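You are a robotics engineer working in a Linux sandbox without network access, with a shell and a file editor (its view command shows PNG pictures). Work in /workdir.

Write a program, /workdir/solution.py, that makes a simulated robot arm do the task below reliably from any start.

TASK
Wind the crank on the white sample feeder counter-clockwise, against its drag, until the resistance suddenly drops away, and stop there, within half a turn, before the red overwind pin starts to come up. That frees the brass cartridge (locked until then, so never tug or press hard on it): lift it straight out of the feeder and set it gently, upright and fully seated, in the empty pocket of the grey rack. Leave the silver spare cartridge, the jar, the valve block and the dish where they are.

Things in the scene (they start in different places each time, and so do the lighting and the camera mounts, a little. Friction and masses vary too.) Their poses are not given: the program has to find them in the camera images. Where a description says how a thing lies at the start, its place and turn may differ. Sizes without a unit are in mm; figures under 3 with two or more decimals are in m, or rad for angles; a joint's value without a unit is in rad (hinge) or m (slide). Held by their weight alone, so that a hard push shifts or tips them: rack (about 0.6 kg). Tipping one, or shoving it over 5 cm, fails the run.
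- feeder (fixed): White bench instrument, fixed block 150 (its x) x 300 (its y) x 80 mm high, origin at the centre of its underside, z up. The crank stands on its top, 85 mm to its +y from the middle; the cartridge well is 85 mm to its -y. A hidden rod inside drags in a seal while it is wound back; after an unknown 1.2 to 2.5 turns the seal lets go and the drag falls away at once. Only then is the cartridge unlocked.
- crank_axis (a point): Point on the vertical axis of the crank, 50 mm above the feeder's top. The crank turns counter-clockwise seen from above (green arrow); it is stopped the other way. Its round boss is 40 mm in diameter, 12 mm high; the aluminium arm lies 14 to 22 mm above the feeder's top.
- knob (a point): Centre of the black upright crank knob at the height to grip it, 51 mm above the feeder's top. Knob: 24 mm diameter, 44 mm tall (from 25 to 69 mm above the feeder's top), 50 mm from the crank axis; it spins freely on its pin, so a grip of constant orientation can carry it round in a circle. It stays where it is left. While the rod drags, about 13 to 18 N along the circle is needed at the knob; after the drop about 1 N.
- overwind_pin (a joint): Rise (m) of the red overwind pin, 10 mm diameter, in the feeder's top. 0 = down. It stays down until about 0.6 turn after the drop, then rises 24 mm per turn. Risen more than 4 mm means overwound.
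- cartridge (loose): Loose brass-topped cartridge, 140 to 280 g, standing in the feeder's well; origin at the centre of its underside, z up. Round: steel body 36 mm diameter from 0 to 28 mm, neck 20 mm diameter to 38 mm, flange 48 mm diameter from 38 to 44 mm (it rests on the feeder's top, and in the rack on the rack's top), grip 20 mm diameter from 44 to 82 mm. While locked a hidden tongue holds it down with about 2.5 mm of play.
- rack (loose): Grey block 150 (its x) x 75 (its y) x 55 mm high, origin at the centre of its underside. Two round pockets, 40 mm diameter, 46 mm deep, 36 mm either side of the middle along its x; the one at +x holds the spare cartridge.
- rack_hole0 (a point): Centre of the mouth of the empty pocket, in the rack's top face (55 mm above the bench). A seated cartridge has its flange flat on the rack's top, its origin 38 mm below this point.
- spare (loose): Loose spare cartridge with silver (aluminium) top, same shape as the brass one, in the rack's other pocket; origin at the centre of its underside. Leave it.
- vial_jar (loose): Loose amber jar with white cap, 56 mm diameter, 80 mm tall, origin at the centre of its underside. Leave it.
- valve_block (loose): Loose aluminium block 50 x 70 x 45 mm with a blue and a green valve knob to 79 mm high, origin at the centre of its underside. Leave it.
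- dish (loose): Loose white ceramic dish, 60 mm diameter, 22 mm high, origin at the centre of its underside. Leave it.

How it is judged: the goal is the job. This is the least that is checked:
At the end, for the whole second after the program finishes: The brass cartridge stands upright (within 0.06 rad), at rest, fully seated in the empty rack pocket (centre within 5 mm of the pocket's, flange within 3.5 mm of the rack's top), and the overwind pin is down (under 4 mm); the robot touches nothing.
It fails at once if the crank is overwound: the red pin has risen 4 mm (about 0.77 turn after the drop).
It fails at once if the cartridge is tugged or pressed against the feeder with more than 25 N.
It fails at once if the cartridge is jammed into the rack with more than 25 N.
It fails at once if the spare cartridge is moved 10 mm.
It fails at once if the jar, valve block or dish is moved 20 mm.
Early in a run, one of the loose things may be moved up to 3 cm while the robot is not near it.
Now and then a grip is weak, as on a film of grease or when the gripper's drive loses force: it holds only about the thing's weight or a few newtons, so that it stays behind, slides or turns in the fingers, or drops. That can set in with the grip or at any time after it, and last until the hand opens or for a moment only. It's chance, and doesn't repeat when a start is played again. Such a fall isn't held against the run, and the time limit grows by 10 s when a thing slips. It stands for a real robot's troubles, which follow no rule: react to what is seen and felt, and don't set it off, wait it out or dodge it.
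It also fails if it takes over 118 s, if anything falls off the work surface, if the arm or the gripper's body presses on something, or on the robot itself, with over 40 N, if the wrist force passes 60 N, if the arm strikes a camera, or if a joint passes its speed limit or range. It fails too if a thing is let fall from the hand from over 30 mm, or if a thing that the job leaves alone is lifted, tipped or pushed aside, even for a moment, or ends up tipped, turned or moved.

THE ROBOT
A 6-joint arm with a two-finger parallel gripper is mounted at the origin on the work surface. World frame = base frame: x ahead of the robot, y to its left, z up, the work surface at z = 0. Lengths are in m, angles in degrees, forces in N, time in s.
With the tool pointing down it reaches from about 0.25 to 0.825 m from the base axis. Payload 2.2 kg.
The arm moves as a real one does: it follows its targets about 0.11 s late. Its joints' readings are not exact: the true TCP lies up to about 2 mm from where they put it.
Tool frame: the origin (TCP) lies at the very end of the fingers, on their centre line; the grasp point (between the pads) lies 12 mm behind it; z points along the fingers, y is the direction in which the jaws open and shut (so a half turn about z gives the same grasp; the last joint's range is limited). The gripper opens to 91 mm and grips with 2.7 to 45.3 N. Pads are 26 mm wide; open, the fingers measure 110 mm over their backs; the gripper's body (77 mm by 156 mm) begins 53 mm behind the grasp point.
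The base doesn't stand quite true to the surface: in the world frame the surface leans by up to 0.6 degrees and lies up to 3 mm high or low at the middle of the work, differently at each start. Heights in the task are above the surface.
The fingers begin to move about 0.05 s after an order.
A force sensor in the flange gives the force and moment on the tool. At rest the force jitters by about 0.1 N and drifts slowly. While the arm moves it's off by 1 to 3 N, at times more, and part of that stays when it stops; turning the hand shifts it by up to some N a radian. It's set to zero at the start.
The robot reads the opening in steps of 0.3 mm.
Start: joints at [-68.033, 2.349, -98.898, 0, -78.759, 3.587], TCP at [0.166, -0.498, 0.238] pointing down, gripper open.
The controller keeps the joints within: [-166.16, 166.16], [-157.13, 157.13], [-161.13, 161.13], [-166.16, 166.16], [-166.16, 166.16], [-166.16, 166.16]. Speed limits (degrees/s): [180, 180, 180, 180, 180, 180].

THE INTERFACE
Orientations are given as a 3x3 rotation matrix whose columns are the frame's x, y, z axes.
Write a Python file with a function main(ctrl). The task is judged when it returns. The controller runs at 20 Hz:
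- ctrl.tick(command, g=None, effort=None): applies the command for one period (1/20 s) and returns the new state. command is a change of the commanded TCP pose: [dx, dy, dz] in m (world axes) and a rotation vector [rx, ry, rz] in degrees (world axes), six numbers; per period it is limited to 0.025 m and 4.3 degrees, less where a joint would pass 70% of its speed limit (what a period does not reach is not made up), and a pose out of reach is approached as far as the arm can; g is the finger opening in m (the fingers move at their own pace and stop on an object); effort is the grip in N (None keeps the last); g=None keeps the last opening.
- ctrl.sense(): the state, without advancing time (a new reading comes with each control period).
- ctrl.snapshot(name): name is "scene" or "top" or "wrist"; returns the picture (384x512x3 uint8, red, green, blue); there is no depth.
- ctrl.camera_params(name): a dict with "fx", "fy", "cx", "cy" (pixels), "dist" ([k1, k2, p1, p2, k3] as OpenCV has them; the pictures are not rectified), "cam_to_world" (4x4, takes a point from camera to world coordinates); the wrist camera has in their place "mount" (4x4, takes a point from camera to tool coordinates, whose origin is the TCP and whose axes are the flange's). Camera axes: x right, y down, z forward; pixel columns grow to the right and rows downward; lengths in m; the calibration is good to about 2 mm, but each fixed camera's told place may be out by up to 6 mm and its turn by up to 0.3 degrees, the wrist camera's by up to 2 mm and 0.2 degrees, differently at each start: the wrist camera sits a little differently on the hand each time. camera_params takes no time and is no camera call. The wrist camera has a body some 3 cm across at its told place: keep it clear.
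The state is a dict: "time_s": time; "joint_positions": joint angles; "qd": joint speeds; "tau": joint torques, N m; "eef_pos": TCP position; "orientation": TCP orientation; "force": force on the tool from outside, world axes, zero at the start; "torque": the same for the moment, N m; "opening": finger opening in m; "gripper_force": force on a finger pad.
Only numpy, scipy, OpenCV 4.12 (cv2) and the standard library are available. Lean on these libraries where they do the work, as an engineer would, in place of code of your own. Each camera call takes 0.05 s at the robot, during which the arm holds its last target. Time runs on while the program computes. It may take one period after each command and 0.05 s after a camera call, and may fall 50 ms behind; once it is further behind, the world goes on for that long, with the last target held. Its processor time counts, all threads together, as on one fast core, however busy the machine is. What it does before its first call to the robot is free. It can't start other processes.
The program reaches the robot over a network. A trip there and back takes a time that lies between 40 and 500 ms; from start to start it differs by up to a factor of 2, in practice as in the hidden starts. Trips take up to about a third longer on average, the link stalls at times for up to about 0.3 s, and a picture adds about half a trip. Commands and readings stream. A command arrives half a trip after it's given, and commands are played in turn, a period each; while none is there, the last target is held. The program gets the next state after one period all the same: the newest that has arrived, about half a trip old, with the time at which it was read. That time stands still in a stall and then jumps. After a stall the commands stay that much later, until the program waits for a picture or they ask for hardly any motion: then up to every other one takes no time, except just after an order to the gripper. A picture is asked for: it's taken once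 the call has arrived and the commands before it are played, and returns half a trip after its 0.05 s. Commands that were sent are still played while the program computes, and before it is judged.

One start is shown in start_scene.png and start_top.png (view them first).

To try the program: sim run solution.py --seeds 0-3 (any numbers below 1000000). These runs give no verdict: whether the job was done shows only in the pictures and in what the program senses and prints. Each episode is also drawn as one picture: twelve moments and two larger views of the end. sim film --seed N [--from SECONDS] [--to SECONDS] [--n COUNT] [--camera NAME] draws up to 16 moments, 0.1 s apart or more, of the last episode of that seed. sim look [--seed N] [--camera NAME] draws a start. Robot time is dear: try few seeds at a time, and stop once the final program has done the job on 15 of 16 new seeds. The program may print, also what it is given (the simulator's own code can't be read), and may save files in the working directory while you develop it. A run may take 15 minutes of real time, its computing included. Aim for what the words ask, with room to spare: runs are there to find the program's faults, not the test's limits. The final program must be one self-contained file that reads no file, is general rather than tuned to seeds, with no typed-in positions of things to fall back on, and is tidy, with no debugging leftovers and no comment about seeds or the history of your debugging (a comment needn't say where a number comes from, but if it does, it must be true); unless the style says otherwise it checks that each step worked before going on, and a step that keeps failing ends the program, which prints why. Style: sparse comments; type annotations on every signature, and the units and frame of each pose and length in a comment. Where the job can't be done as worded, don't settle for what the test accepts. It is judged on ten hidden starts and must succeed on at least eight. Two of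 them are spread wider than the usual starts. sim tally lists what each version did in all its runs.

View /workdir/start_scene.png

View /workdir/start_top.png

```bash
cd /workdir; ls -la; sim --help; sim run --help; sim look --help; sim film --help; nproc; python3 -V; python3 -c "import cv2, scipy, matplotlib"
```

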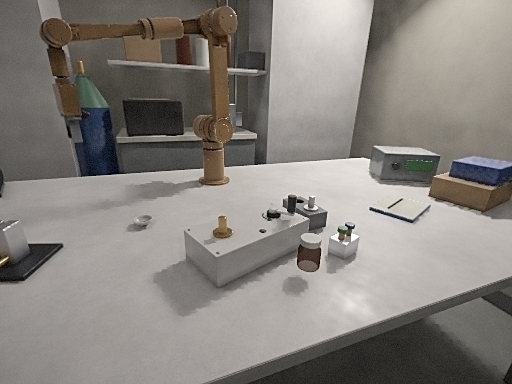

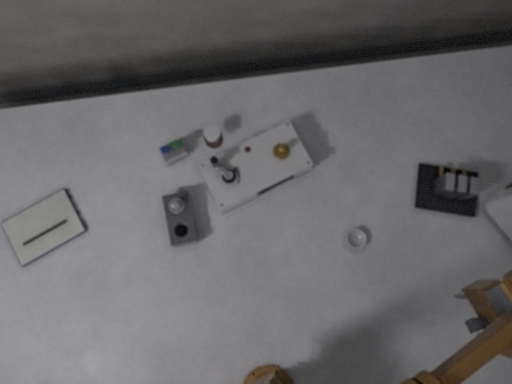

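```text
total 500
drwxr-xr-x  3 agent agent   4096 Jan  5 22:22 .
drwxr-xr-x 23 root  root    4096 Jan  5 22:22 ..
drwxr-xr-x  2 agent agent   4096 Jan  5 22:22 pics
-rw-r--r--  1 agent agent 273617 Jan  1  1970 start_scene.png
-rw-r--r--  1 agent agent 221364 Jan  1  1970 start_top.png
usage: sim [-h] {run,look,film,tally} ...

positional arguments:
  {run,look,film,tally}

options:
  -h, --help            show this help message and exit
usage: sim run [-h] [--seeds SEEDS] [--film] program

positional arguments:
  program

options:
  -h, --help     show this help message and exit
  --seeds SEEDS
  --film
usage: sim look [-h] [--seed SEED] [--camera CAMERA]

options:
  -h, --help       show this help message and exit
  --seed SEED
  --camera CAMERA
usage: sim film [-h] [--seed SEED] [--from START] [--to STOP] [--n N]
                [--camera CAMERA]

options:
  -h, --help       show this help message and exit
  --seed SEED
  --from START
  --to STOP
  --n N
  --camera CAMERA
4
Python 3.13.15
Traceback (most recent call last):
  File "<string>", line 1, in <module>
    import cv2, scipy, matplotlib
ModuleNotFoundError: No module named 'matplotlib'
```

```bash
cd /workdir; for s in 1 2 3 4 5 6; do sim look --seed $s --camera top; done; sim look --seed 1 --camera wrist; sim look --seed 1; ls pics; sim tally
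```

```text
picture: /workdir/pics/look_1.png
picture: /workdir/pics/look_2.png
picture: /workdir/pics/look_3.png
picture: /workdir/pics/look_4.png
picture: /workdir/pics/look_5.png
picture: /workdir/pics/look_6.png
picture: /workdir/pics/look_7.png
picture: /workdir/pics/look_8.png
look_1.png
look_2.png
look_3.png
look_4.png
look_5.png
look_6.png
look_7.png
look_8.png
no runs yet
```

```bash
cd /workdir; for s in 7 8 9 10 11 12; do sim look --seed $s --camera top; done; python3 -c "
import cv2,numpy as np
ims=[cv2.imread(f'pics/look_{i}.png') for i in [1,2,3,4,5,6,9,10,11,12,13,14]]
print([i.shape for i in ims], cv2.imread('pics/look_8.png').shape)
cv2.imwrite('m.png',np.vstack([np.hstack(ims[i:i+3]) for i in range(0,12,3)]))
"
```

View /workdir/m.png

View /workdir/pics/look_7.png

```text
picture: /workdir/pics/look_9.png
picture: /workdir/pics/look_10.png
picture: /workdir/pics/look_11.png
picture: /workdir/pics/look_12.png
picture: /workdir/pics/look_13.png
picture: /workdir/pics/look_14.png
[(384, 512, 3), (384, 512, 3), (384, 512, 3), (384, 512, 3), (384, 512, 3), (384, 512, 3), (384, 512, 3), (384, 512, 3), (384, 512, 3), (384, 512, 3), (384, 512, 3), (384, 512, 3)] (384, 512, 3)
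```

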